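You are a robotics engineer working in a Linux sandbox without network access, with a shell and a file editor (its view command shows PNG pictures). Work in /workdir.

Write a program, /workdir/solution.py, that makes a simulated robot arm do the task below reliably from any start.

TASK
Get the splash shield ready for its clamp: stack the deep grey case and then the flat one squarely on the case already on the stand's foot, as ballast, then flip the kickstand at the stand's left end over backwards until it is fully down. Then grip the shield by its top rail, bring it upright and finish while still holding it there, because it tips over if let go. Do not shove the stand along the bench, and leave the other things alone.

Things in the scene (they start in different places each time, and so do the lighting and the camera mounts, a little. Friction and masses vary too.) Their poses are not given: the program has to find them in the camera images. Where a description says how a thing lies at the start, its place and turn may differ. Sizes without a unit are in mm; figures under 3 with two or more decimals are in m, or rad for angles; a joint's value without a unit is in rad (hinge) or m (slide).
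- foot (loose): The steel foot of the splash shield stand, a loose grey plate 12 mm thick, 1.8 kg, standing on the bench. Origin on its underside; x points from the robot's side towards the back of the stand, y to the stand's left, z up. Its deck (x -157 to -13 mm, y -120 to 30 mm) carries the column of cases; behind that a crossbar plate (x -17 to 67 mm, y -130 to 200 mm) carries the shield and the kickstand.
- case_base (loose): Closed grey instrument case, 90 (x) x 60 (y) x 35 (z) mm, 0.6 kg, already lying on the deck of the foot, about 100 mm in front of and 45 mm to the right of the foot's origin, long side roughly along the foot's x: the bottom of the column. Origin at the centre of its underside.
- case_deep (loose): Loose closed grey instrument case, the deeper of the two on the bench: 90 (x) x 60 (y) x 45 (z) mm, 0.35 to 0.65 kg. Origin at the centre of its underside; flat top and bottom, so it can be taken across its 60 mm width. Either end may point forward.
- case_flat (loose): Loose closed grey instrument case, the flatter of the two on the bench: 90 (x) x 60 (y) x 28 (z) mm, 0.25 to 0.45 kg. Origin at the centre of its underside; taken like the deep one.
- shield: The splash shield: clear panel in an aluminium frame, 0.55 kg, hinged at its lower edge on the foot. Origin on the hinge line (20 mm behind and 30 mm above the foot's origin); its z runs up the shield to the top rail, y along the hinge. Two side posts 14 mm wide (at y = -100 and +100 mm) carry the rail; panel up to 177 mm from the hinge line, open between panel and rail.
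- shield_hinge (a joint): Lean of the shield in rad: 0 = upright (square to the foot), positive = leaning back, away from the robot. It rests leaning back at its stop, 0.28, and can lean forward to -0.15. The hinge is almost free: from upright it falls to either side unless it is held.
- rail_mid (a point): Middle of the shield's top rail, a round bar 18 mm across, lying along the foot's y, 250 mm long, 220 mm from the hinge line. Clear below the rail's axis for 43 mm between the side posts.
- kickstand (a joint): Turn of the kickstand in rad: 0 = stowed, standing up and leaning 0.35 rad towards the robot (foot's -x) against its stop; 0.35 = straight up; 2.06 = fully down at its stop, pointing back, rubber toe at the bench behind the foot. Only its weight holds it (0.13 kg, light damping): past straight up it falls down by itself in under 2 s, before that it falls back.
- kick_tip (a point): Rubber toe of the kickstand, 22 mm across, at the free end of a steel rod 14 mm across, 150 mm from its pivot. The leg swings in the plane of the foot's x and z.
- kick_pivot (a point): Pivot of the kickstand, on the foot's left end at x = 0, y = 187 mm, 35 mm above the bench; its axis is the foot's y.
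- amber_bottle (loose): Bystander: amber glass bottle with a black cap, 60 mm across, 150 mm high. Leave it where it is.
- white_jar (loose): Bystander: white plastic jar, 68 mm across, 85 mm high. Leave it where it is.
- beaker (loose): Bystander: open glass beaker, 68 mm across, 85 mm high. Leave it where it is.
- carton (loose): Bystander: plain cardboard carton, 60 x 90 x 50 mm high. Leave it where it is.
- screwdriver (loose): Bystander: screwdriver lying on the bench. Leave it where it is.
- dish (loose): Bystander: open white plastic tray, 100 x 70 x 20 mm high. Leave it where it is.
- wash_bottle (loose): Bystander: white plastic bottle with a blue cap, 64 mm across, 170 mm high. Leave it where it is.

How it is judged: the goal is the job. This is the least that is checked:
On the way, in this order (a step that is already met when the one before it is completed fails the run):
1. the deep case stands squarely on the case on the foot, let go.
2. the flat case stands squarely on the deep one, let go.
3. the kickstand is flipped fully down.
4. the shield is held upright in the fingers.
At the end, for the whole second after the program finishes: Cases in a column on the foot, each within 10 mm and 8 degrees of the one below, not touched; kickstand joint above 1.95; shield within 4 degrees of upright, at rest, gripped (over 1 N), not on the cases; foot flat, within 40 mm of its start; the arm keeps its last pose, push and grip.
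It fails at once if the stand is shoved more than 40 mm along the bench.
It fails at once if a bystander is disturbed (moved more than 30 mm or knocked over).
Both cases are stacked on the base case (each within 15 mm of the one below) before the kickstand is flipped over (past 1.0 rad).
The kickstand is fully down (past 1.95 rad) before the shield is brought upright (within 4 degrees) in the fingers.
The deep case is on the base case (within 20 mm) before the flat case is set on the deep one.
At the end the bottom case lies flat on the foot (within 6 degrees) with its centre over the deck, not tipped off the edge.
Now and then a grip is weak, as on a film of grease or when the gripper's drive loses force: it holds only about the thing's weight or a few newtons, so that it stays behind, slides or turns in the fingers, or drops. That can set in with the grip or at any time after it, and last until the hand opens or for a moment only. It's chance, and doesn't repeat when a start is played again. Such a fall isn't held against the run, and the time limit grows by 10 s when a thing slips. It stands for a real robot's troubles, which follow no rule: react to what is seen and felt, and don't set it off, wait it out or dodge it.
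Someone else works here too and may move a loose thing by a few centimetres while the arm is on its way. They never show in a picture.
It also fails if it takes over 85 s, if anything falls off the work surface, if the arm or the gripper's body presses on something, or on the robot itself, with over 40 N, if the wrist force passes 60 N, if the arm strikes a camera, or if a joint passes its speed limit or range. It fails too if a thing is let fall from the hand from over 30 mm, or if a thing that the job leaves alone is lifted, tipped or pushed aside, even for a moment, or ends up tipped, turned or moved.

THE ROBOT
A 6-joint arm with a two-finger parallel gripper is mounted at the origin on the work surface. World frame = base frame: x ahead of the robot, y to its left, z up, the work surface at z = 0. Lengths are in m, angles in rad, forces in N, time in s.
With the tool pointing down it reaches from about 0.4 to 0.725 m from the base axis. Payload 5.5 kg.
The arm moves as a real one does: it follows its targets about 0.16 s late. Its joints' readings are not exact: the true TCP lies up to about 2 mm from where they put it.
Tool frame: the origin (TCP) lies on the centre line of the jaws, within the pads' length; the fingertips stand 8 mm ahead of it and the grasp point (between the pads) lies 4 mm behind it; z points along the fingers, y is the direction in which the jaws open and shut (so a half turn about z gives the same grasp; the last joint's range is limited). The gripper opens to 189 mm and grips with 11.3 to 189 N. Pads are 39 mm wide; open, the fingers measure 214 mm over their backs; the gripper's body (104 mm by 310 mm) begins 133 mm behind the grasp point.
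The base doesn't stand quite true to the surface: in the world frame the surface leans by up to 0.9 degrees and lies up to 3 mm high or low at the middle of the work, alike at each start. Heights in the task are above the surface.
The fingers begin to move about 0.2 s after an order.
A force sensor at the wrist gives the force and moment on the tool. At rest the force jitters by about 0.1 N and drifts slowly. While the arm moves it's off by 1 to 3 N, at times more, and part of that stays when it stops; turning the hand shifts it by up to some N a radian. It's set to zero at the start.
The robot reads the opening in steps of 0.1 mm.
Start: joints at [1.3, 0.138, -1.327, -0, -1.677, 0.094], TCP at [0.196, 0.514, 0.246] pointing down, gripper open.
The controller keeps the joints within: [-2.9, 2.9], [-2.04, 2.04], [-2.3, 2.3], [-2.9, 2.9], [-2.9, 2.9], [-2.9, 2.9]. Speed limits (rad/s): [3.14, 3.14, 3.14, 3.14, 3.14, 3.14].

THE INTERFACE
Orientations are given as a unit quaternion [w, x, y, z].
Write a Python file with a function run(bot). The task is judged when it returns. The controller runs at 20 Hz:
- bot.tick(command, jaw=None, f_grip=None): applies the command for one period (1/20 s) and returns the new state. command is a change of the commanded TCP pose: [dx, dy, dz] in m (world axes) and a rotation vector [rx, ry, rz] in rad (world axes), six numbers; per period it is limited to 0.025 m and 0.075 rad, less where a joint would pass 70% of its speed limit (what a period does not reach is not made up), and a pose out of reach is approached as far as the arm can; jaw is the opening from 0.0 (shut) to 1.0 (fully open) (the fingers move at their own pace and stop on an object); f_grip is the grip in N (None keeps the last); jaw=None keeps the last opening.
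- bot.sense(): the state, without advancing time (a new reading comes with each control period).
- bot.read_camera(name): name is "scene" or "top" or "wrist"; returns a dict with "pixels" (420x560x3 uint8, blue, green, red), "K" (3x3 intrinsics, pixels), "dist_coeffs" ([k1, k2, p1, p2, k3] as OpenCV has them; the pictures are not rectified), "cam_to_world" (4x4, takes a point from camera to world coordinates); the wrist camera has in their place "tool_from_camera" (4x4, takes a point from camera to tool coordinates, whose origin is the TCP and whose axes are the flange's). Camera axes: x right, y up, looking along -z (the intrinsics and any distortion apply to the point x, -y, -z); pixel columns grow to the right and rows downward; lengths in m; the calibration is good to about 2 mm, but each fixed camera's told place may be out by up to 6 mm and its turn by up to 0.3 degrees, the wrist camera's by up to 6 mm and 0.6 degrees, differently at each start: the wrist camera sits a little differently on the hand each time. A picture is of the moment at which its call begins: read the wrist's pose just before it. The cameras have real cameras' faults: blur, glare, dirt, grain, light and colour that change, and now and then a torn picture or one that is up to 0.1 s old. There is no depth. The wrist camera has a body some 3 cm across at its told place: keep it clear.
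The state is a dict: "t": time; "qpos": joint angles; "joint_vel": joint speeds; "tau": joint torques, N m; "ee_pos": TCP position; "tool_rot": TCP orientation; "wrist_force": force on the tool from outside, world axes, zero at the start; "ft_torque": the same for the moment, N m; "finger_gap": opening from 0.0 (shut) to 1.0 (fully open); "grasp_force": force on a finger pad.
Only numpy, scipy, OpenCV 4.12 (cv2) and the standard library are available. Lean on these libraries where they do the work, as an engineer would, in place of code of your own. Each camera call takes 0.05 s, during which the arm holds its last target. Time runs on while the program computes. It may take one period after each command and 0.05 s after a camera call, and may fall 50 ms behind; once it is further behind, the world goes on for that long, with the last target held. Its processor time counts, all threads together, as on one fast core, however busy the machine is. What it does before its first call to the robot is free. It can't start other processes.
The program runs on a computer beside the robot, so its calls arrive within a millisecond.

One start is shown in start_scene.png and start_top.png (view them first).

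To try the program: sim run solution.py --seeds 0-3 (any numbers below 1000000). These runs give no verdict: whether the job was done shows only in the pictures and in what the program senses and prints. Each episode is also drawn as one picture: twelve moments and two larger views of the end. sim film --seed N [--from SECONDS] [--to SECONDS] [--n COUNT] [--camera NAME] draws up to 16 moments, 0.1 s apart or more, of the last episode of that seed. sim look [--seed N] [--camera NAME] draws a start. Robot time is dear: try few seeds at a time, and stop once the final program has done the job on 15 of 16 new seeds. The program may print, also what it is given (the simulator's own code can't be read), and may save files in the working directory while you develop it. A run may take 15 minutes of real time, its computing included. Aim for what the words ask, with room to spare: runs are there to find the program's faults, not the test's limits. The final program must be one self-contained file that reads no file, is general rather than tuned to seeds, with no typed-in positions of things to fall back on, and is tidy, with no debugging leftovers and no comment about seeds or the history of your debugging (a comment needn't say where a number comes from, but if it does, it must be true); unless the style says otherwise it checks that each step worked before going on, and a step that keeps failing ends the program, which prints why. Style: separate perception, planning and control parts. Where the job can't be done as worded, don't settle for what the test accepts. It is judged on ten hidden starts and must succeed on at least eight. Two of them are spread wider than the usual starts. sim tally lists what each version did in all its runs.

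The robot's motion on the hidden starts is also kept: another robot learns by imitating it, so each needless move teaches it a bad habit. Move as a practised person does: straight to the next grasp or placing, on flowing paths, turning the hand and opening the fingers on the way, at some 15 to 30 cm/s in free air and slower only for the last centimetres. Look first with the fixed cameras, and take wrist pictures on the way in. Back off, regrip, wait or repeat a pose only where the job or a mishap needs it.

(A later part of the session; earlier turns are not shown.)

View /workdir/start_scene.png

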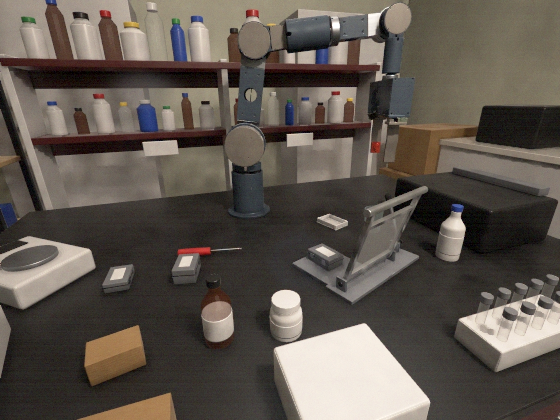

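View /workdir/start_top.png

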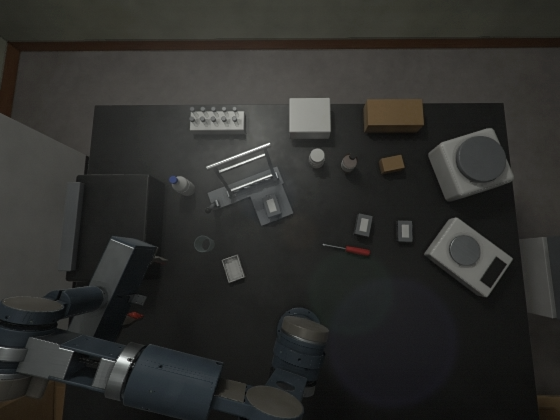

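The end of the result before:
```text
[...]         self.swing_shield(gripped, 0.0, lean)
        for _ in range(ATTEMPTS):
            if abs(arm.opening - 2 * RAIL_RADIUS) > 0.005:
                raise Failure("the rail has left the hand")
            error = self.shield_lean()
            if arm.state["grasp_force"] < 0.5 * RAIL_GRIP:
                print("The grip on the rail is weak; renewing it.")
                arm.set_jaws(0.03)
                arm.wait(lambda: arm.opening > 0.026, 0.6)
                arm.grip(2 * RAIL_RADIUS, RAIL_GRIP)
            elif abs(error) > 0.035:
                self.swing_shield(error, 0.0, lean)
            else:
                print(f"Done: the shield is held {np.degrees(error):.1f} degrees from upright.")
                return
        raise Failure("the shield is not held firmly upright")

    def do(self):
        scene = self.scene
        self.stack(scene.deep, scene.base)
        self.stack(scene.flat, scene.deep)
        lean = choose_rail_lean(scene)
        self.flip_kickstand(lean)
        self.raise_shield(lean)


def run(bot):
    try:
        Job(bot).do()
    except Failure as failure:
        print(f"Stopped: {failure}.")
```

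```bash
cd /workdir; wc -l solution.py; grep -c '^def grid' solution.py; cat > t11.py <<'E'
import pickle,numpy as np,cv2
np.set_printoptions(precision=0,suppress=True)
L=lambda s:pickle.load(open(f'd/r{s}.pkl','rb'))
for sd,t in ((9,4.8),(20,4.5),(23,3.5),(24,3.8),(31,4.3),(33,4.4),(41,3.4)):
    R=L(sd);T=[x[0] for x in R['ticks']]; s=min(T,key=lambda s:abs(s['t']-t)); g=[s for s in T if s['grasp_force']>10][0]
    print(sd,(s['ee_pos']-g['ee_pos'])*1000,'%.0f'%(np.linalg.norm(s['ee_pos']-g['ee_pos'])*1000),'%.2f s before grip'%(g['t']-t))
for sd in (22,40,43):
    R=L(sd);T=[x[0] for x in R['ticks']]; t=[float(l.split()[0]) for l in R['ev'] if 'PLACE False' in l][0]
    print(sd,[(int(s['ee_pos'][2]*1000),round(s['grasp_force'],1)) for s in T if t-1.2<s['t']<=t])
im=np.full((900,1800,3),255,'u1')
for k,sd in enumerate((41,44,47)):
    T=[x[0] for x in L(sd)['ticks']]; t=np.array([s['t'] for s in T]);P=np.array([s['ee_pos'] for s in T]); v=np.linalg.norm(np.diff(P,axis=0),axis=1)/np.diff(t)
    y0=290+300*k
    for y in (0,.15,.3): cv2.line(im,(0,int(y0-y*800)),(1800,int(y0-y*800)),(200,200,200))
    for x,y,c in ((t[1:],v,(0,0,200)),(t,P[:,2],(200,0,0)),(t,np.array([s['finger_gap']*.189 for s in T]),(0,150,0))):
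        cv2.polylines(im,[np.c_[x*70,y0-y*800].astype(np.int32)],False,c,1,cv2.LINE_AA)
cv2.imwrite('m.png',im)
E
python3 t11.py
```

View /workdir/m.png

```bash
cd /workdir; sed -n '1,/^# Control/p' solution.py | head -420
```

```bash
cd /workdir; sed -n '1,/^# Control/p' solution.py | tail -n +421
```

```text
1172 solution.py
1
9 [ 71. 159. 122.] 213 1.57 s before grip
20 [ 76. 188. 155.] 255 1.91 s before grip
23 [-66. 203. 175.] 276 2.21 s before grip
24 [-32. 191. 176.] 262 1.93 s before grip
31 [-29. 168. 134.] 217 1.91 s before grip
33 [ 20. 172. 128.] 215 1.71 s before grip
41 [-87. 232. 175.] 303 1.95 s before grip
22 [(84, 0.0), (79, 0.0), (73, 0.0), (65, 0.0), (57, 0.0), (50, 0.0), (43, 0.0), (37, 0.0), (33, 0.0), (31, 0.0), (30, 0.0), (29, 0.0), (29, 0.0), (29, 0.0), (29, 19.9), (29, 19.9), (29, 19.9), (29, 19.9), (29, 13.0), (29, 11.8), (30, 11.7), (45, 11.7), (54, 1.0)]
40 [(81, 0.0), (76, 0.0), (69, 0.0), (61, 0.0), (53, 0.0), (45, 0.0), (38, 0.0), (32, 0.0), (28, 0.0), (26, 0.0), (25, 0.0), (24, 0.0), (24, 0.0), (24, 0.0), (24, 19.9), (24, 19.9), (24, 19.9), (24, 19.9), (24, 16.3), (24, 15.4), (24, 15.3), (38, 0.0), (48, 0.0)]
43 [(88, 0.0), (80, 0.0), (72, 0.0), (64, 0.0), (57, 0.0), (50, 0.0), (43, 0.0), (37, 0.0), (33, 0.0), (31, 0.0), (30, 0.0), (29, 0.0), (29, 0.0), (29, 0.0), (29, 20.0), (29, 20.0), (29, 20.0), (29, 20.0), (29, 20.0), (29, 20.0), (30, 20.0), (44, 20.0), (53, 12.5)]
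```

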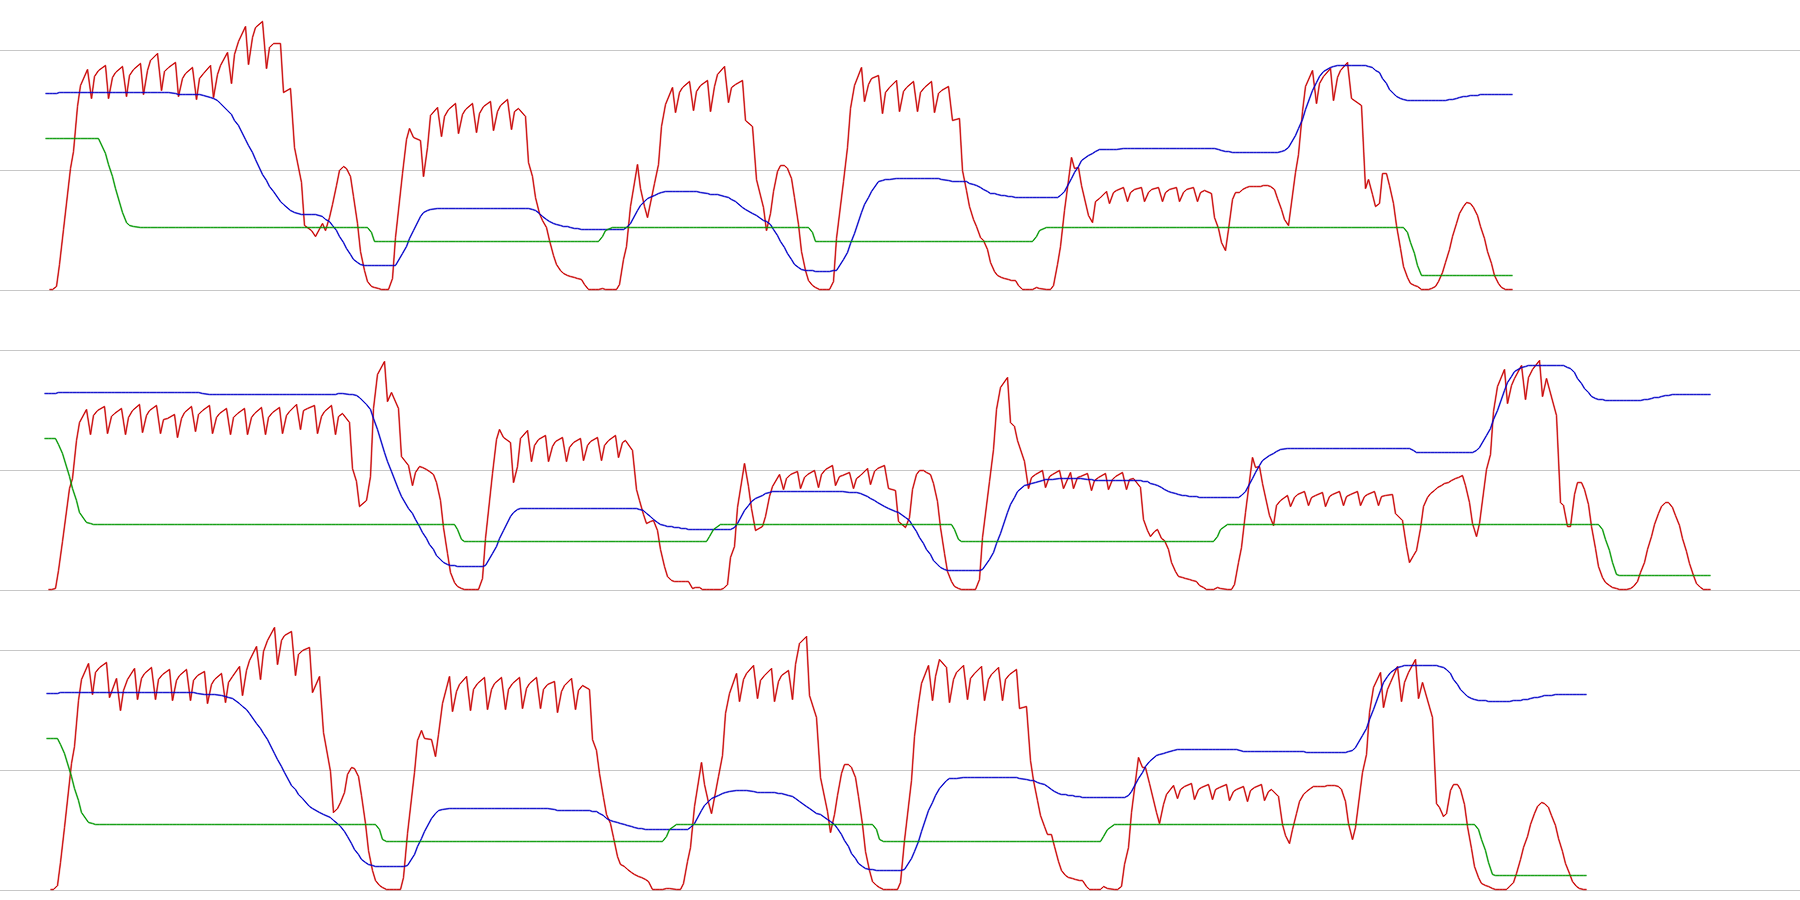

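```text
"""Stack two cases on the splash shield's foot, flip its kickstand and hold the shield upright.

Parts: known geometry, perception, planning, control, and the job itself.
Lengths are in m, angles in rad, forces in N. A "place" is (x, y, z, yaw) in the world;
a hand pose is (x, y, z, yaw, lean), pointing down and leaning about the tool's x axis.
"""
from collections import deque, namedtuple
from functools import lru_cache

import cv2
import numpy as np
from scipy.optimize import minimize
from scipy.spatial.transform import Rotation

cv2.setNumThreads(1)

# ======================================================================================
# Known geometry
# ======================================================================================

CASE_LENGTH, CASE_WIDTH = 0.090, 0.060
LABEL_LENGTH, LABEL_WIDTH = 0.0558, 0.0305
BASE_HEIGHT, DEEP_HEIGHT, FLAT_HEIGHT = 0.035, 0.045, 0.028
BOTTLE_RADIUS, BOTTLE_HEIGHT = 0.032, 0.150
CARTON_SIZE, HANDLE_SIZE = (0.090, 0.060, 0.050), (0.104, 0.026, 0.026)

# In the foot's frame.
PLATE_HEIGHT = 0.012
PLATE_OUTLINE = np.array([(-157, -120), (-17, -120), (-17, -130), (67, -130), (67, 200),
                          (-17, 200), (-17, 30), (-157, 30)]) / 1000
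BASE_ON_FOOT = np.array([-0.100, -0.045, PLATE_HEIGHT])
HINGE = np.array([0.020, 0.0, 0.030])
RAIL_ARM, RAIL_RADIUS, RAIL_HALF_LENGTH, POST_Y = 0.220, 0.009, 0.125, 0.100
SHIELD_REST = 0.28
KICK_PIVOT = np.array([0.0, 0.187, 0.035])
KICK_LENGTH, KICK_ROD_RADIUS, KICK_TOE_RADIUS = 0.150, 0.007, 0.011
KICK_STOWED, KICK_UPRIGHT, KICK_DOWN = 0.0, 0.35, 2.06

# In the tool's frame.
JAW_STROKE, FINGER_THICKNESS, FINGERTIP = 0.189, 0.0125, 0.008
FINGER_HALF_WIDTH = 0.0195
BODY_HALF_X, BODY_HALF_Y, BODY_START = 0.052, 0.155, -0.137

# The arm, from a fit of its joint readings to its TCP readings.
SHOULDER_HEIGHT, ARM_SPAN, WRIST_TO_TCP = 0.293, 0.872, 0.4685


def bench_height(x, y):
    """Height of the work surface, which is the same at each start; fitted to four touches."""
    return 0.001 + 0.0065 * (x - 0.47) - 0.0013 * y


def wrap(angle, period=2 * np.pi):
    return (angle + period / 2) % period - period / 2


def frames(places):
    """4x4 transforms of one or many places."""
    places = np.asarray(places, float)
    out = np.zeros(places.shape[:-1] + (4, 4))
    out[..., 0, 0] = out[..., 1, 1] = np.cos(places[..., 3])
    out[..., 1, 0] = np.sin(places[..., 3])
    out[..., 0, 1] = -out[..., 1, 0]
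    out[..., 2, 2] = out[..., 3, 3] = 1
    out[..., :3, 3] = places[..., :3]
    return out


def transform(frame, points):
    return np.asarray(points) @ frame[:3, :3].T + frame[:3, 3]


def tool_frame(state):
    frame = np.eye(4)
    frame[:3, :3] = Rotation.from_quat(state["tool_rot"], scalar_first=True).as_matrix()
    frame[:3, 3] = state["ee_pos"]
    return frame


def on_shield(lean, y=0.0, height=RAIL_ARM):
    """A point of the shield in the foot's frame; by default the middle of the rail."""
    return HINGE + [height * np.sin(lean), y, height * np.cos(lean)]


def on_kickstand(turn, length=KICK_LENGTH):
    """A point of the kickstand in the foot's frame; by default its toe."""
    return KICK_PIVOT + length * np.array([np.sin(turn - KICK_UPRIGHT), 0, np.cos(turn - KICK_UPRIGHT)])


def rectangle(length, width, z):
    return np.array([(-1, -1, 0), (1, -1, 0), (1, 1, 0), (-1, 1, 0)]) * [length / 2, width / 2, 0] + [0, 0, z]


def box_corners(low, high):
    return np.array(np.meshgrid(*zip(low, high))).reshape(3, -1).T


def grid(centre, spans, steps):
    """All places within the spans (x, y, z, yaw) of the centre."""
    axes = [np.arange(-n, n + 1) * step for step, n in zip(steps, np.round(np.divide(spans, steps)))]
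    return centre + np.array(np.meshgrid(*axes)).reshape(4, -1).T


def block_balls(place, size, radius=0.005):
    """Balls (x, y, z, radius) that line the top of a block."""
    half = np.array(size[:2]) / 2 - radius
    top = grid(np.array([0, 0, size[2] - radius, 0]), [*half, 0, 0], [half[0] / 3, half[1] / 2, 1, 1])
    return np.c_[transform(frames(place), top[:, :3]), np.full(len(top), radius)]


def bottle_balls(place):
    heights = np.linspace(BOTTLE_RADIUS, BOTTLE_HEIGHT - BOTTLE_RADIUS, 5)
    return np.array([[place[0], place[1], place[2] + height, BOTTLE_RADIUS] for height in heights])


def hand_boxes(opening):
    """The gripper's body and fingers as (low, high) corners in the tool frame."""
    boxes = [((-BODY_HALF_X, -BODY_HALF_Y, -0.28), (BODY_HALF_X, BODY_HALF_Y, BODY_START))]
    for back, top, bottom in ((FINGER_THICKNESS, -0.030, FINGERTIP), (0.025, BODY_START, -0.030)):
        inner, outer = opening / 2, opening / 2 + back
        boxes.append(((-FINGER_HALF_WIDTH, inner, top), (FINGER_HALF_WIDTH, outer, bottom)))
        boxes.append(((-FINGER_HALF_WIDTH, -outer, top), (FINGER_HALF_WIDTH, -inner, bottom)))
    return boxes


# ======================================================================================
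# Perception: edge models of the things, matched to the pictures
# ======================================================================================

Match = namedtuple("Match", "place score")
FAINT, PLAIN, CLEAR = 0.30, 0.42, 0.75  # scores that confirm a place, propose one, and settle it


EDGE = np.dtype([("start", float, 3), ("end", float, 3), ("signed", bool), ("twin", int), ("pairing", float)])


def best_of(matches):
    return max(matches, key=lambda match: match.score)


def line(start, end, piece, signed=False):
    """An edge cut into short pieces. A signed edge is brighter on its left, seen from the camera."""
    count = max(1, round(np.linalg.norm(np.subtract(end, start)) / piece))
    points = np.linspace(start, end, count + 1)
    edges = np.zeros(count, EDGE)
    edges["start"], edges["end"], edges["signed"] = points[:-1], points[1:], signed
    return edges


def polygon(corners, piece, signed=False, pairing=0.0):
    """A closed outline. With pairing, a piece counts only as far as the opposite one shows too."""
    edges = np.hstack([line(a, b, piece, signed) for a, b in zip(corners, np.roll(corners, -1, 0))])
    if pairing:
        index = np.arange(len(edges))
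        edges["twin"], edges["pairing"] = np.roll(index, len(edges) // 2) - index, pairing
    return edges


def rod(start, end, radius, eye, piece):
    """The two outlines of a round bar as seen from the eye."""
    side = np.cross(np.subtract(end, start), eye - start)
    side *= radius / np.linalg.norm(side)
    return np.hstack([line(start + s * side, end + s * side, piece) for s in (-1, 1)])


def case_model(height):
    """A case's label and the rim of its lid."""
    rim = rectangle(CASE_LENGTH - 0.0005, CASE_WIDTH - 0.0015, height - 0.001)
    edges = np.hstack([polygon(rectangle(LABEL_LENGTH, LABEL_WIDTH, height), 0.018, True, pairing=1.0),
                       polygon(rim, 0.028, pairing=0.4)])
    return lambda eye: edges


def blank_model(width, height):
    """The upper face of a case that shows no label."""
    edges = polygon(rectangle(CASE_LENGTH - 0.0005, width - 0.001, height - 0.001), 0.02, pairing=0.8)
    return lambda eye: edges


def patch_model(size):
    """A coloured block's outline from above, widened by the sides that show."""
    length, width, height = size
    edges = polygon(rectangle(length + 0.15 * height, width + 0.25 * height, height / 2), 0.02, True, pairing=0.5)
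    return lambda eye: edges


def plate_edges():
    return polygon(np.c_[PLATE_OUTLINE, np.full(len(PLATE_OUTLINE), PLATE_HEIGHT)], 0.04)


def foot_model(eye):
    """The foot's outline but for its back edge, which the raised shield hides from the hand."""
    edges = plate_edges()
    return edges[np.minimum(edges["start"][:, 0], edges["end"][:, 0]) < PLATE_OUTLINE[:, 0].max()]


def stand_model(eye):
    """The foot's outline and the rail of the shield at rest."""
    ends = [on_shield(SHIELD_REST, s * RAIL_HALF_LENGTH) for s in (-1, 1)]
    return np.hstack([plate_edges(), rod(*ends, RAIL_RADIUS, eye, 0.05)])


def kickstand_model(turn):
    return lambda eye: rod(on_kickstand(turn, 0.03), on_kickstand(turn, 0.13), KICK_ROD_RADIUS, eye, 0.025)


def bottle_model(eye):
    """The body of an upright jar or bottle, brighter than the bench."""
    side = np.cross([0, 0, 1], eye)
    side *= BOTTLE_RADIUS / np.linalg.norm(side)
    low, high = np.array([0, 0, 0.025]), np.array([0, 0, 0.070])
    if eye[2] < 1.5 * np.hypot(*eye[:2]):
        return np.hstack([line(side + low, side + high, 0.015, signed=True),
                          line(high - side, low - side, 0.015, signed=True)])
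    turns = np.arange(12) * np.pi / 6
    return polygon(BOTTLE_RADIUS * np.c_[np.cos(turns), np.sin(turns), 0 * turns] + high, 0.02, signed=True)


def pads_model(eye):
    """Outlines of the red pads of the open hand in the tool frame, fitted to wrist pictures."""
    x, tip, root, face, back = 0.0159, 0.0007, -0.0348, 0.0926, 0.1000
    sides = np.array([[(x, back, root), (x, back, tip)], [(-x, back, root), (x, back, root)],
                      [(-x, face, tip), (-x, face, root)], [(x, face, tip), (-x, face, tip)]])
    return np.hstack([line(a, b, 0.013, signed=True) for a, b in [*sides, *(sides[:, ::-1] * [1, -1, 1])]])


@lru_cache(maxsize=None)
def undistortion(intrinsics, coefficients, size):
    intrinsics = np.reshape(intrinsics, (3, 3))
    return cv2.initUndistortRectifyMap(intrinsics, np.array(coefficients), None, intrinsics, size, cv2.CV_32FC1)


class View:
    """One picture with its camera pose, against which edge models are scored."""

    def __init__(self, shot, camera_frame, redness=False):
        pixels = shot["pixels"]
        if redness:
            blue, green, red = cv2.split(pixels.astype(np.float32))
            image = 200 * (red - (green + blue) / 2) / (red + 40)
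        else:
            image = cv2.cvtColor(pixels, cv2.COLOR_BGR2GRAY).astype(np.float32)
        maps = undistortion(tuple(np.ravel(shot["K"])), tuple(shot["dist_coeffs"]), image.shape[::-1])
        self.image = cv2.remap(image, *maps, cv2.INTER_LINEAR, borderMode=cv2.BORDER_REPLICATE)
        self.projection = shot["K"] @ np.diag([1.0, -1.0, -1.0]) @ np.linalg.inv(camera_frame)[:3]
        self.eye, self.focal = camera_frame[:3, 3], shot["K"][0, 0]
        self.clear = np.ones(image.shape, np.uint8)
        self.fields = {}

    def pixels_of(self, points):
        projected = transform(self.projection, points)
        return projected[:, :2] / np.maximum(projected[:, 2:], 0.01)

    def hide(self, corners):
        """Leave out the part of the picture that a convex body covers."""
        hull = cv2.convexHull(self.pixels_of(corners).round().astype(np.int32))
        cv2.fillConvexPoly(self.clear, hull, 0)
        cv2.polylines(self.clear, [hull], True, 0, 5)
        self.fields = {}

    def field(self, blur):
        """Image gradient divided by its local strength, so that lighting matters little."""
        if blur not in self.fields:
            smooth = cv2.GaussianBlur(self.image, (0, 0), blur)
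            gx, gy = cv2.Sobel(smooth, cv2.CV_32F, 1, 0), cv2.Sobel(smooth, cv2.CV_32F, 0, 1)
            power = gx * gx + gy * gy
            noise = 3 * np.median(power[::8, ::8]) + 15 / blur ** 2
            window = 2 * round(2.5 * blur) + 1
            gain = self.clear / np.sqrt(cv2.blur(cv2.blur(power, (window, window)), (window, window)) + noise)
            self.fields[blur] = cv2.merge([gx * gain, gy * gain])
        return self.fields[blur]

    def sees(self, edges, frame):
        u, v = self.pixels_of(transform(frame, (edges["start"] + edges["end"]) / 2)).round().astype(int).T
        seen = (u >= 0) & (v >= 0) & (u < self.clear.shape[1]) & (v < self.clear.shape[0])
        seen[seen] = self.clear[v[seen], u[seen]] > 0
        return seen

    def edges_of(self, model, frame):
        """The model's edges when it stands at the frame; those whose twin is hidden count alone."""
        edges = model(transform(np.linalg.inv(frame), self.eye)).copy()
        edges["pairing"] *= self.sees(edges, frame)[np.arange(len(edges)) + edges["twin"]]
        return edges

    def share_seen(self, model, place):
        return self.sees(self.edges_of(model, frames(place)), frames(place)).mean()

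    def scores(self, edges, candidates, blur):
        """Mean gradient across the edges for each candidate frame: about 1.2 for a clean match."""
        ends = np.c_[np.vstack([edges["start"], edges["end"]]), np.ones(2 * len(edges))].astype(np.float32)
        projected = (self.projection @ candidates).astype(np.float32).transpose(1, 0, 2) @ ends.T
        (u0, u1), (v0, v1) = (np.hsplit(projected[i] / projected[2], 2) for i in (0, 1))
        du, dv = u1 - u0, v1 - v0
        gradient = sum(cv2.remap(self.field(blur), u0 + t * du, v0 + t * dv, cv2.INTER_LINEAR)
                       for t in (0.2, 0.5, 0.8))
        across = (gradient[..., 0] * dv - gradient[..., 1] * du) / (3 * np.sqrt(du * du + dv * dv) + 1e-6)
        across = np.where(edges["signed"], across, np.abs(across))
        unpaired = np.maximum(across - across[:, np.arange(len(edges)) + edges["twin"]], 0)
        return across.mean(1) - unpaired @ edges["pairing"] / len(edges)

    def scores_at(self, edges, places, blur, parent=np.eye(4)):
        return np.concatenate([self.scores(edges, parent @ frames(part), blur)
                               for part in np.array_split(places, len(places) // 1000 + 1)])

    def find(self, model, guess, reach, turn, rise=0.0, parent=np.eye(4)):
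        """Best match within reach, turn and rise of the guess (a place in the parent frame)."""
        frame = parent @ frames(guess)
        edges = self.edges_of(model, frame)
        pixel = np.linalg.norm(transform(frame, edges["start"].mean(0)) - self.eye) / self.focal
        radius = np.linalg.norm(edges["start"][:, :2], axis=1).mean()
        blur = 1.0 if pixel > 0.002 else 2.0
        steps = 1.6 * blur * pixel * np.array([1, 1, 2, 1.3 / radius])
        places = grid(guess, [reach, reach, rise, turn], steps)
        free = np.array([1, 1, rise > 0, turn > 0])
        scores = self.scores_at(edges, places, blur, parent)
        for shrink, width in ((3, 3 - (rise > 0)), (3, 2 - (rise > 0))):
            steps = steps / shrink
            places = grid(places[scores.argmax()], width * steps * free, steps)
            scores = self.scores_at(edges, places, 0.9, parent)
        return Match(places[scores.argmax()], scores.max())

    def find_all(self, model, places, blur, count, apart=0.04):
        """Matches at the few best separate spots among the places, best first."""
        edges = self.edges_of(model, frames(places.mean(0)))
        scores = self.scores_at(edges, places, blur)
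        matches = []
        for _ in range(count):
            best = places[scores.argmax()]
            matches.append(self.find(model, best, 0.008, 0.15 * (np.ptp(places[:, 3]) > 0)))
            scores[np.hypot(*(places[:, :2] - best[:2]).T) < apart] = -np.inf
        return sorted(matches, key=lambda match: -match.score)


def on_bench(places, lift=0.0):
    places = np.array(places, float)
    places[..., 2] = bench_height(places[..., 0], places[..., 1]) + lift
    return places


def near_plate(stand, places, margin):
    """Which of the places lie within the margin of the foot's deck or crossbar."""
    x, y, _ = transform(np.linalg.inv(frames(stand)), np.atleast_2d(places)[:, :3]).T
    deck, crossbar = PLATE_OUTLINE[[0, 6]], PLATE_OUTLINE[[2, 4]]
    return np.any([(x > low[0] - margin) & (x < high[0] + margin) & (y > low[1] - margin) & (y < high[1] + margin)
                   for low, high in (deck, crossbar)], axis=0)


def work_area(step, turn, turn_step):
    """Places on the bench all over the ground that the arm can work on."""
    places = grid(np.array([0.55, 0, 0, 0]), [0.30, 0.60, 0, turn], [step, step, 1, turn_step])
    radius = np.hypot(places[:, 0], places[:, 1])
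    return on_bench(places[(radius > 0.33) & (radius < 0.82)])


def steady_shot(bot, name):
    """The median of three pictures of a still scene: less grain, and no torn frame."""
    shots = [bot.read_camera(name) for _ in range(3)]
    a, b, c = (shot["pixels"] for shot in shots)
    return dict(shots[0], pixels=np.maximum(np.minimum(a, b), np.minimum(np.maximum(a, b), c)))


def calibrate_wrist_camera(shot):
    """The wrist camera's frame in the tool frame, corrected by where it sees the open pads."""
    view = View(shot, shot["tool_from_camera"], redness=True)
    edges = pads_model(view.eye)
    guess = view.find(pads_model, np.zeros(4), 0.009, 0).place
    simplex = np.vstack([guess, guess + np.diag([0.001, 0.001, 0.002, 0.006])])
    fit = minimize(lambda place: -view.scores(edges, frames([place]), 1.2)[0], guess, method="Nelder-Mead",
                   options={"initial_simplex": simplex, "xatol": 1e-4, "fatol": 1e-3})
    if -fit.fun < 0.7:
        return shot["tool_from_camera"]
    return np.linalg.inv(frames(fit.x)) @ shot["tool_from_camera"]


def wrist_view(shot, state, mount):
    """A wrist picture with the hand left out."""
    tool = tool_frame(state)
    view = View(shot, tool @ mount)
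    opening = state["finger_gap"] * JAW_STROKE
    boxes = hand_boxes(opening)[1:] + [((-BODY_HALF_X, -BODY_HALF_Y, -0.190), (BODY_HALF_X, BODY_HALF_Y, -0.178))]
    for side in (-1, 1):
        boxes.append(((-0.026, side * opening / 2, -0.178), (0.026, side * BODY_HALF_Y, -0.130)))
    for low, high in boxes:
        view.hide(transform(tool, box_corners(low, high)))
    return view


def apart(a, b):
    """How far two places of a half-turn symmetric thing differ, at its ends."""
    return np.hypot(*(a - b)[:2]) + 0.03 * abs(wrap(a[3] - b[3], np.pi))


class Thing:
    """The estimated place of one thing, kept up to date from wrist pictures."""

    def __init__(self, name, model, place, height=0.0, weight=0.0):
        self.name, self.model, self.height = name, model, height
        self.reset(place, weight)

    def reset(self, place, weight=0.0):
        self.place = place
        self.weight = weight    # of the evidence so far; a clear close sighting weighs about 50
        self.sighted = False    # some picture has confirmed the estimate
        self.in_sight = False   # the last picture did
        self.rival = None       # a match elsewhere: it was moved, or the picture was stale

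    def blend(self, match, distance):
        """Take in a sighting; near and clear ones count most."""
        weight = (match.score / distance) ** 3
        self.weight = max(self.weight - weight / 2, self.weight / 2) + weight
        self.place = self.place + weight / self.weight * (match.place - self.place)
        self.sighted = self.in_sight = True

    def observe(self, view, reach=0.05, turn=0.5):
        """Update the estimate. A jump is believed only when two pictures running show it clearly."""
        rival, self.rival, self.in_sight = self.rival, None, False
        share = view.share_seen(self.model, self.place)
        if share < 0.5:
            return
        distance = np.linalg.norm(view.eye - self.place[:3])
```

```text
        gate = max(0.006, 0.012 * distance) if self.sighted else 0.012
        match = view.find(self.model, self.place, 0.006, 0.05)
        if match.score < 0.85 * share:
            elsewhere = view.find(self.model, self.place, reach, turn)
            if elsewhere.score > max(match.score + 0.1, PLAIN):
                match = elsewhere
        if apart(match.place, self.place) < gate:
            if match.score > FAINT:
                self.blend(match, distance)
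        elif match.score > PLAIN:
            if rival is not None and apart(match.place, rival) < gate:
                self.weight = 0.0
                self.blend(match, distance)
            else:
                self.rival = match.place


def stands_on(case, support):
    """Whether the case is believed to stand squarely on the support."""
    x, y, z = transform(np.linalg.inv(frames(support.place)), case.place[:3])
    askew = wrap(case.place[3] - support.place[3], np.pi)
    return np.hypot(x, y) < 0.006 and abs(z - support.height) < 0.005 and abs(askew) < 0.085


class Scene:
    """All that is known of the bench."""

    def __init__(self, stand, base, deep, flat, bystanders, start_view, side_frame):
        self.stand = Thing("stand", stand_model, stand)
        self.base = Thing("base case", case_model(BASE_HEIGHT), base, BASE_HEIGHT, weight=3.0)
        self.deep = Thing("deep case", case_model(DEEP_HEIGHT), deep, DEEP_HEIGHT)
        self.flat = Thing("flat case", case_model(FLAT_HEIGHT), flat, FLAT_HEIGHT)
        self.cases = [self.base, self.deep, self.flat]
        self.bystanders, self.start_view, self.side_frame = bystanders, start_view, side_frame

    def observe_stand(self, view):
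        """Track the stand; its first sighting also tells how far the top camera is out."""
        before, first = self.stand.place, not self.stand.sighted
        self.stand.observe(view, 0.04, 0.1)
        shift = (self.stand.place - before) * [1, 1, 0, 0]
        for case in self.cases:
            if not case.sighted and (first or case is self.base):
                case.place = case.place + shift
        if first:
            self.bystanders[:, :3] += shift[:3]
            self.side_frame[:3, 3] += shift[:3]
        return self.stand

    def on_stand(self, points):
        return transform(frames(self.stand.place), points)

    def resting(self, places):
        """The places, each at the height of the bench or of the foot's plate beneath it."""
        return on_bench(places, PLATE_HEIGHT * near_plate(self.stand.place, places, 0.0))


def pair_cases(lead, other, area):
    """The deep and the flat case: spots found in the lead view, heights told by the other one."""
    spots = lead.find_all(case_model(BASE_HEIGHT), area, 1.0, 8)
    options = []
    for height in (DEEP_HEIGHT, FLAT_HEIGHT):
        model, matches = case_model(height), []
        for spot in spots:
            ray = (spot.place[:3] - lead.eye) / (spot.place[2] + BASE_HEIGHT - lead.eye[2])
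            first = lead.find(model, spot.place + np.r_[ray[:2] * (height - BASE_HEIGHT), 0, 0], 0, 0)
            matches.append(Match(first.place, first.score + other.find(model, first.place, 0.006, 0.05).score))
        options.append(matches)
    pairs = [(deep, flat) for deep in options[0] for flat in options[1]
             if np.hypot(*(deep.place - flat.place)[:2]) > CASE_WIDTH]
    return max(pairs, key=lambda pair: pair[0].score + pair[1].score)


def find_bystanders(top_shot, top, side, stand, cases):
    """Balls round the carton, the screwdriver's handle, and the jars and bottles, as far as they show."""
    area = work_area(0.006, 0, 1)
    area = area[~near_plate(stand, area, 0.025)]
    for case in cases:
        area = area[np.hypot(*(area - case)[:, :2].T) > 0.7 * CASE_WIDTH]
    balls = [np.zeros((0, 4))]

    colour = View(top_shot, top_shot["cam_to_world"], redness=True)
    u, v = np.clip(colour.pixels_of(area[:, :3] + [0, 0, 0.02]), 0, np.flip(colour.image.shape) - 1).astype(int).T
    reddest = area[np.argsort(-colour.image[v, u])[:800]]
    turned = (reddest[:, None] + np.outer(np.arange(13) * np.pi / 13, [0, 0, 0, 1])).reshape(-1, 4)
    for size in (CARTON_SIZE, HANDLE_SIZE):
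        match = colour.find_all(patch_model(size), turned, 1.0, 4)[0]
        if match.score > 0.6:
            balls.append(block_balls(match.place, size))
            area = area[np.hypot(*(area - match.place)[:, :2].T) > 0.05]

    for match in top.find_all(bottle_model, area, 1.0, 8):
        if match.score + side.find(bottle_model, match.place, 0.012, 0).score > 1.55:
            balls.append(bottle_balls(match.place))
    return np.vstack(balls)


def survey(top_shot, side_shot):
    """The scene as the two fixed cameras show it; None if something is missing."""
    top, side = (View(shot, shot["cam_to_world"]) for shot in (top_shot, side_shot))
    stand, stand_score = top.find_all(stand_model, work_area(0.014, 1.1, 0.11), 2.0, 3)[0]
    base = top.find(case_model(BASE_HEIGHT), np.r_[transform(frames(stand), BASE_ON_FOOT), stand[3]], 0.012, 0.2)

    # Bring the side camera into line with the top one, so that their parallax tells heights.
    side_frame = side_shot["cam_to_world"].copy()
    side_frame[:2, 3] += (stand - side.find(stand_model, stand, 0.025, 0.02).place)[:2]
    side = View(side_shot, side_frame)

    area = work_area(0.007, np.pi / 2 - 0.1, np.pi / 13)
    area = area[~near_plate(stand, area, 0.025)]
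    pairs = [pair_cases(top, side, area)]
    if min(case.score for case in pairs[0]) < 1.6:
        pairs.append(pair_cases(side, top, area))
    deep, flat = max(pairs, key=lambda pair: pair[0].score + pair[1].score)
    if stand_score < 0.7 or min(deep.score, flat.score) < 0.9:
        return None

    bystanders = find_bystanders(top_shot, top, side, stand, [deep.place, flat.place])
    return Scene(stand, base.place, deep.place, flat.place, bystanders, top, side_frame)


def hand_frame(state):
    """The upright frame at the TCP of a hand that points down."""
    return tool_frame(state) @ np.diag([1.0, -1.0, -1.0, 1.0])


class HeldCase(Thing):
    """A case between the jaws; its place is in the hand frame."""

    def __init__(self, case, turn, state):
        x, _, z = transform(np.linalg.inv(hand_frame(state)), case.place[:3])
        super().__init__(case.name, case.model, np.array([x, 0, z, turn]), case.height, case.weight)
        self.turn, self.shifted = turn, False

    def observe_in_hand(self, view, state):
        """Update the place, and notice if the case has slid in the fingers."""
        hand = hand_frame(state)
        match = view.find(self.model, self.place, 0.006, 0.03, parent=hand)
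        lower = view.find(self.model, self.place - [0, 0, 0.008, 0], 0.008, 0, 0.012, hand)
        slid = self.place[2] - lower.place[2]
        if slid > 0.003 and lower.score > max(match.score + 0.12, CLEAR if slid < 0.008 else PLAIN):
            match, self.weight, self.shifted = lower, 0.0, True
        elif match.score > CLEAR and abs(match.place[0] - self.place[0]) > 0.005:
            self.weight, self.shifted = 0.0, True
        if match.score > PLAIN:
            self.blend(match, np.linalg.norm(view.eye - state["ee_pos"]))

    def box(self):
        """Its (low, high) corners in the tool frame."""
        x, _, z, _ = self.place
        along, across = (CASE_WIDTH, CASE_LENGTH) if self.turn else (CASE_LENGTH, CASE_WIDTH)
        return (x - along / 2, -across / 2, -z - self.height), (x + along / 2, across / 2, -z)


def find_fallen(view, side, scene, case, support, around):
    """Where a case lies flat near a point, on the bench, the foot or the column.

    Gives its place and the model that fits it, or None."""
    places = grid(np.r_[around, 0, 0], [0.15, 0.15, 0, np.pi / 2 - 0.1], [0.005, 0.005, 1, np.pi / 15])
    for other in scene.cases:
        if other is not case:
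            places = places[np.hypot(*(places - other.place)[:, :2].T) > 0.7 * CASE_WIDTH]
    places = scene.resting(places)
    on_column = grid(support.place + [0, 0, support.height, 0], [0.04, 0.04, 0, 0.8], [0.005, 0.005, 1, 0.2])

    def spots(model):
        matches = view.find_all(model, places, 2.5, 6) + view.find_all(model, on_column, 2.5, 1)
        return [match for match in matches if is_new(model, match.place)]

    def is_new(model, place):
        """Not a look-alike, such as the carton, that stood there from the start."""
        if near_plate(scene.stand.place, place, 0.0)[0] or np.hypot(*(place - case.place)[:2]) < 0.05:
            return True
        return scene.start_view.find(model, place, 0.006, 0).score < CLEAR

    labelled, blank = case_model(case.height), blank_model(CASE_WIDTH, case.height)
    label_spots, blank_spots = spots(labelled), spots(blank)
    label = best_of(label_spots)
    if label.score > 0.9:
        return label.place, labelled
    label = best_of(Match(spot.place, spot.score + side.find(labelled, spot.place, 0.004, 0.05).score)
                    for spot in [view.find(labelled, spot.place, 0, 0) for spot in label_spots + blank_spots])
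    if label.score > 1.25:
        return label.place, labelled
    face, on_its_side = best_of(blank_spots), best_of(spots(blank_model(case.height, CASE_WIDTH)))
    if face.score > max(0.65, on_its_side.score):
        return face.place, blank
    return None


def kickstand_evidence(views, stand):
    """How clearly the views show the kickstand down, and how clearly stowed."""
    return [np.mean([view.find(kickstand_model(turn), stand, 0.002, 0).score for view in views])
            for turn in (KICK_DOWN, KICK_STOWED)]


# ======================================================================================
# Planning: hand poses, and paths made of smooth strokes that overlap
# ======================================================================================

SPEED, ACCELERATION = 0.27, 0.65
TURN_LEVER = 0.3            # a turn of the hand takes as long as this much travel per rad
CLEARANCE = 0.015
JAW_PLAY = 0.018            # how much wider than a case the jaws open
OPENING = CASE_WIDTH + JAW_PLAY
RAIL_DEPTH = 0.008          # how far behind the TCP the rail is held
PICK_HOVER, PLACE_HOVER, RAIL_HOVER = 0.065, 0.022, 0.045


class Stroke:
    """A change of hand pose with smooth ends, optionally bowed sideways."""

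    def __init__(self, delta, start=0.0, speed=SPEED, bow=np.zeros(5), at_least=0.15):
        self.delta, self.start, self.bow = np.array(delta, float), start, bow
        length = np.linalg.norm(np.r_[self.delta[:3], TURN_LEVER * self.delta[3:], 2.5 * bow])
        speed = max(min(speed, np.sqrt(length * ACCELERATION)), 1e-6)
        self.duration = max(length / speed + speed / ACCELERATION, at_least)
        self.ramp = min(0.5, max(speed / ACCELERATION, at_least / 2) / self.duration)

    @property
    def end(self):
        return self.start + self.duration

    def offset(self, time):
        def ramped(u):
            u = np.maximum(u, 0)
            return np.where(u < self.ramp, u / 2 - self.ramp / (2 * np.pi) * np.sin(np.pi * u / self.ramp),
                            u - self.ramp / 2)

        u = np.clip((np.asarray(time)[..., None] - self.start) / self.duration, 0, 1)
        done = (ramped(u) - ramped(u - 1 + self.ramp)) / (1 - self.ramp)
        return done * self.delta + 4 * done * (1 - done) * self.bow


def vertical(distance):
    return np.array([0, 0, distance, 0, 0], float)


def hand_rotation(poses):
    return Rotation.from_euler("ZX", np.asarray(poses)[..., 3:5] + [0, np.pi])


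def wrist_distance(poses):
    """Distance from the arm's shoulder to its wrist."""
    wrist = poses[..., :3] - hand_rotation(poses).apply([0, 0, WRIST_TO_TCP])
    return np.linalg.norm(wrist - [0, 0, SHOULDER_HEIGHT], axis=-1)


def obstacles(scene, held=None, kickstand=KICK_STOWED):
    """What the hand must keep clear of, as balls (x, y, z, radius)."""
    shield = [on_shield(SHIELD_REST, y, height) for y in np.linspace(-POST_Y, POST_Y, 7)
              for height in np.linspace(0.02, 0.19, 7)]
    rail = [on_shield(SHIELD_REST, y) for y in np.linspace(-0.12, 0.12, 11)]
    leg = [on_kickstand(kickstand, length) for length in np.linspace(0, KICK_LENGTH, 7)]
    stand = scene.on_stand(shield + rail + leg)
    cases = [block_balls(case.place, (CASE_LENGTH, CASE_WIDTH, case.height)) for case in scene.cases if case is not held]
    return np.vstack([np.c_[stand, np.full(len(stand), KICK_TOE_RADIUS)], [0, 0, SHOULDER_HEIGHT, 0.16],
                      scene.bystanders, *cases])


def clearances(poses, boxes, balls):
    """Distance of each ball from the hand's boxes, for each pose."""
    local = (balls[:, :3] - poses[:, None, :3]) @ hand_rotation(poses).as_matrix()
    outside = [np.maximum(np.maximum(low - local, local - high), 0) for low, high in np.array(boxes)]
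    return np.sqrt(np.min([np.einsum("pbi,pbi->pb", gap, gap) for gap in outside], axis=0)) - balls[:, 3]


def transfer_strokes(start, goal, height, bow, square):
    """Up to a height, across and down to the goal; the corners are rounded unless square."""
    across = (goal - start) * [1, 1, 0, 1, 1]
    sideways = np.array([-across[1], across[0], 0, 0, 0]) / (np.hypot(*across[:2]) + 1e-9)
    up = Stroke(vertical(height - start[2]))
    delay = (0.75 * up.duration if square else 0.28) if height > start[2] + 0.01 else 0.0
    over = Stroke(across, delay, bow=bow * sideways)
    down = Stroke(vertical(goal[2] - height), at_least=0.15 if square else 0.45 * over.duration)
    down.start = max(over.end - (0.3 if square else down.duration), 0.7 * up.duration)
    return [stroke for stroke in (up, over, down) if np.abs(stroke.delta).max() > 1e-5]


def plan_transfer(start, goal, boxes, balls):
    """The most direct strokes from start to goal that keep clear of the balls and within reach."""
    ends = np.array([start, goal])
    wanted = np.minimum(clearances(ends, boxes, balls).min(0) - 0.002, CLEARANCE)
    inner = min(0.41, np.hypot(*ends[:, :2].T).min() - 0.01)
    options = [(rise, bow, square) for rise in (0, 0.03, 0.07, 0.12, 0.18) for square in (False, True)
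               for bow in (0, -0.03, 0.03, -0.06, 0.06, -0.10, 0.10, -0.14, 0.14)]
    best, best_margin = None, -np.inf
    for rise, bow, square in sorted(options, key=lambda o: 2 * o[0] + abs(o[1]) + 0.08 * o[2]):
        strokes = transfer_strokes(start, goal, max(start[2], goal[2]) + rise, bow, square)
        if not strokes:
            return strokes
        times = np.linspace(0, max(stroke.end for stroke in strokes), 40)
        poses = start + sum(stroke.offset(times) for stroke in strokes)
        margin = min(np.hypot(*poses[:, :2].T).min() - inner, ARM_SPAN - 0.02 - wrist_distance(poses).max())
        if margin > best_margin:
            margin = min(margin, (clearances(poses, boxes, balls) - wanted).min())
        if margin >= 0:
            return strokes
        if margin > best_margin:
            best, best_margin = strokes, margin
    if best_margin < -0.010:
        raise Failure("no clear path for the hand")
    return best


def nearest_turn(yaw, reference):
    """The yaw, or the same grasp half a turn on, nearest to the reference."""
    return reference + wrap(yaw - reference, np.pi)


class Grasp(namedtuple("Grasp", "yaw turn along")):
    """The hand's yaw, its turn from the case's long side (0 or a quarter), and its shift from the middle."""

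    @property
    def width(self):
        return CASE_LENGTH if self.turn else CASE_WIDTH

    def pose(self, case):
        x, y, z, _ = case.place
        yaw = nearest_turn(case.place[3] + self.turn, self.yaw)
        height = max(0.022, case.height - 0.018)    # keeps the gripper's body above the bottles
        return np.array([x + self.along * np.cos(yaw), y + self.along * np.sin(yaw), z + height, yaw, 0.0])

    def room(self, case, balls):
        poses = np.array([self.pose(case) + vertical(rise) for rise in (0, 0.03, 0.06)])
        return clearances(poses, hand_boxes(self.width + JAW_PLAY), balls).min()


def choose_grasp(scene, case, yaw_now):
    """Across the middle of the case's width if the hand fits there, else shifted, else across its ends."""
    bearing = np.arctan2(case.place[1], case.place[0]) + 0.1
    options = []
    for turn, shifts in ((0.0, (0, -0.012, 0.012, -0.022, 0.022)), (np.pi / 2, (0, -0.01, 0.01))):
        # Of the two ways round, take the one that needs less turning and keeps the last joint in range.
        yaws = [yaw for yaw in wrap(case.place[3] + turn, np.pi) + np.pi * np.arange(-1, 2) if abs(yaw - bearing) < 2.3]
        yaw = min(yaws, key=lambda yaw: abs(yaw - turn - scene.stand.place[3]) + 0.3 * abs(yaw - yaw_now))
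        options += [Grasp(yaw, turn, along) for along in shifts]
    balls = obstacles(scene, case)
    rooms = [min(grasp.room(case, balls), 0.005) for grasp in options]
    if max(rooms) < -0.006:
        raise Failure(f"there is no room for the hand at the {case.name}")
    return options[np.argmax(rooms)]


def placing_pose(support, held, stand_yaw):
    """The hand pose that stands the held case squarely on the support, the camera facing the stand."""
    yaw = nearest_turn(support.place[3], stand_yaw) + held.turn
    tcp = transform(frames(np.r_[support.place[:3], yaw]), np.array([0, 0, support.height]) - held.place[:3])
    return np.r_[tcp, yaw, 0.0]


def stand_pose(scene, point, lean=0.0):
    """The hand at a point of the foot's frame, its jaws opening along the foot's x."""
    return np.r_[scene.on_stand(point), scene.stand.place[3] + np.pi / 2, lean]


def kick_pose(scene, finger_x):
    """The hand with the back of its far finger at this x of the foot, level with the stowed toe."""
    back = OPENING / 2 + FINGER_THICKNESS
    return stand_pose(scene, [finger_x - back, KICK_PIVOT[1], on_kickstand(KICK_STOWED)[2] - 0.006])


def rail_pose(scene, shield_lean, hand_lean):
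    """The hand round the rail's middle; it leans by hand_lean while the shield is at rest."""
    lean = hand_lean + shield_lean - SHIELD_REST
    return stand_pose(scene, on_shield(shield_lean) - RAIL_DEPTH * np.array([np.sin(lean), 0, np.cos(lean)]), lean)


def choose_rail_lean(scene):
    """Straight down if the arm reaches the rail easily, else pointing outwards as much as needed."""
    for lean in np.arange(0, -0.5, -0.05):
        if wrist_distance(rail_pose(scene, SHIELD_REST, lean) + vertical(RAIL_HOVER)) < ARM_SPAN - 0.06:
            break
    return lean


# ======================================================================================
# Control: following the strokes, the jaws, and touch
```

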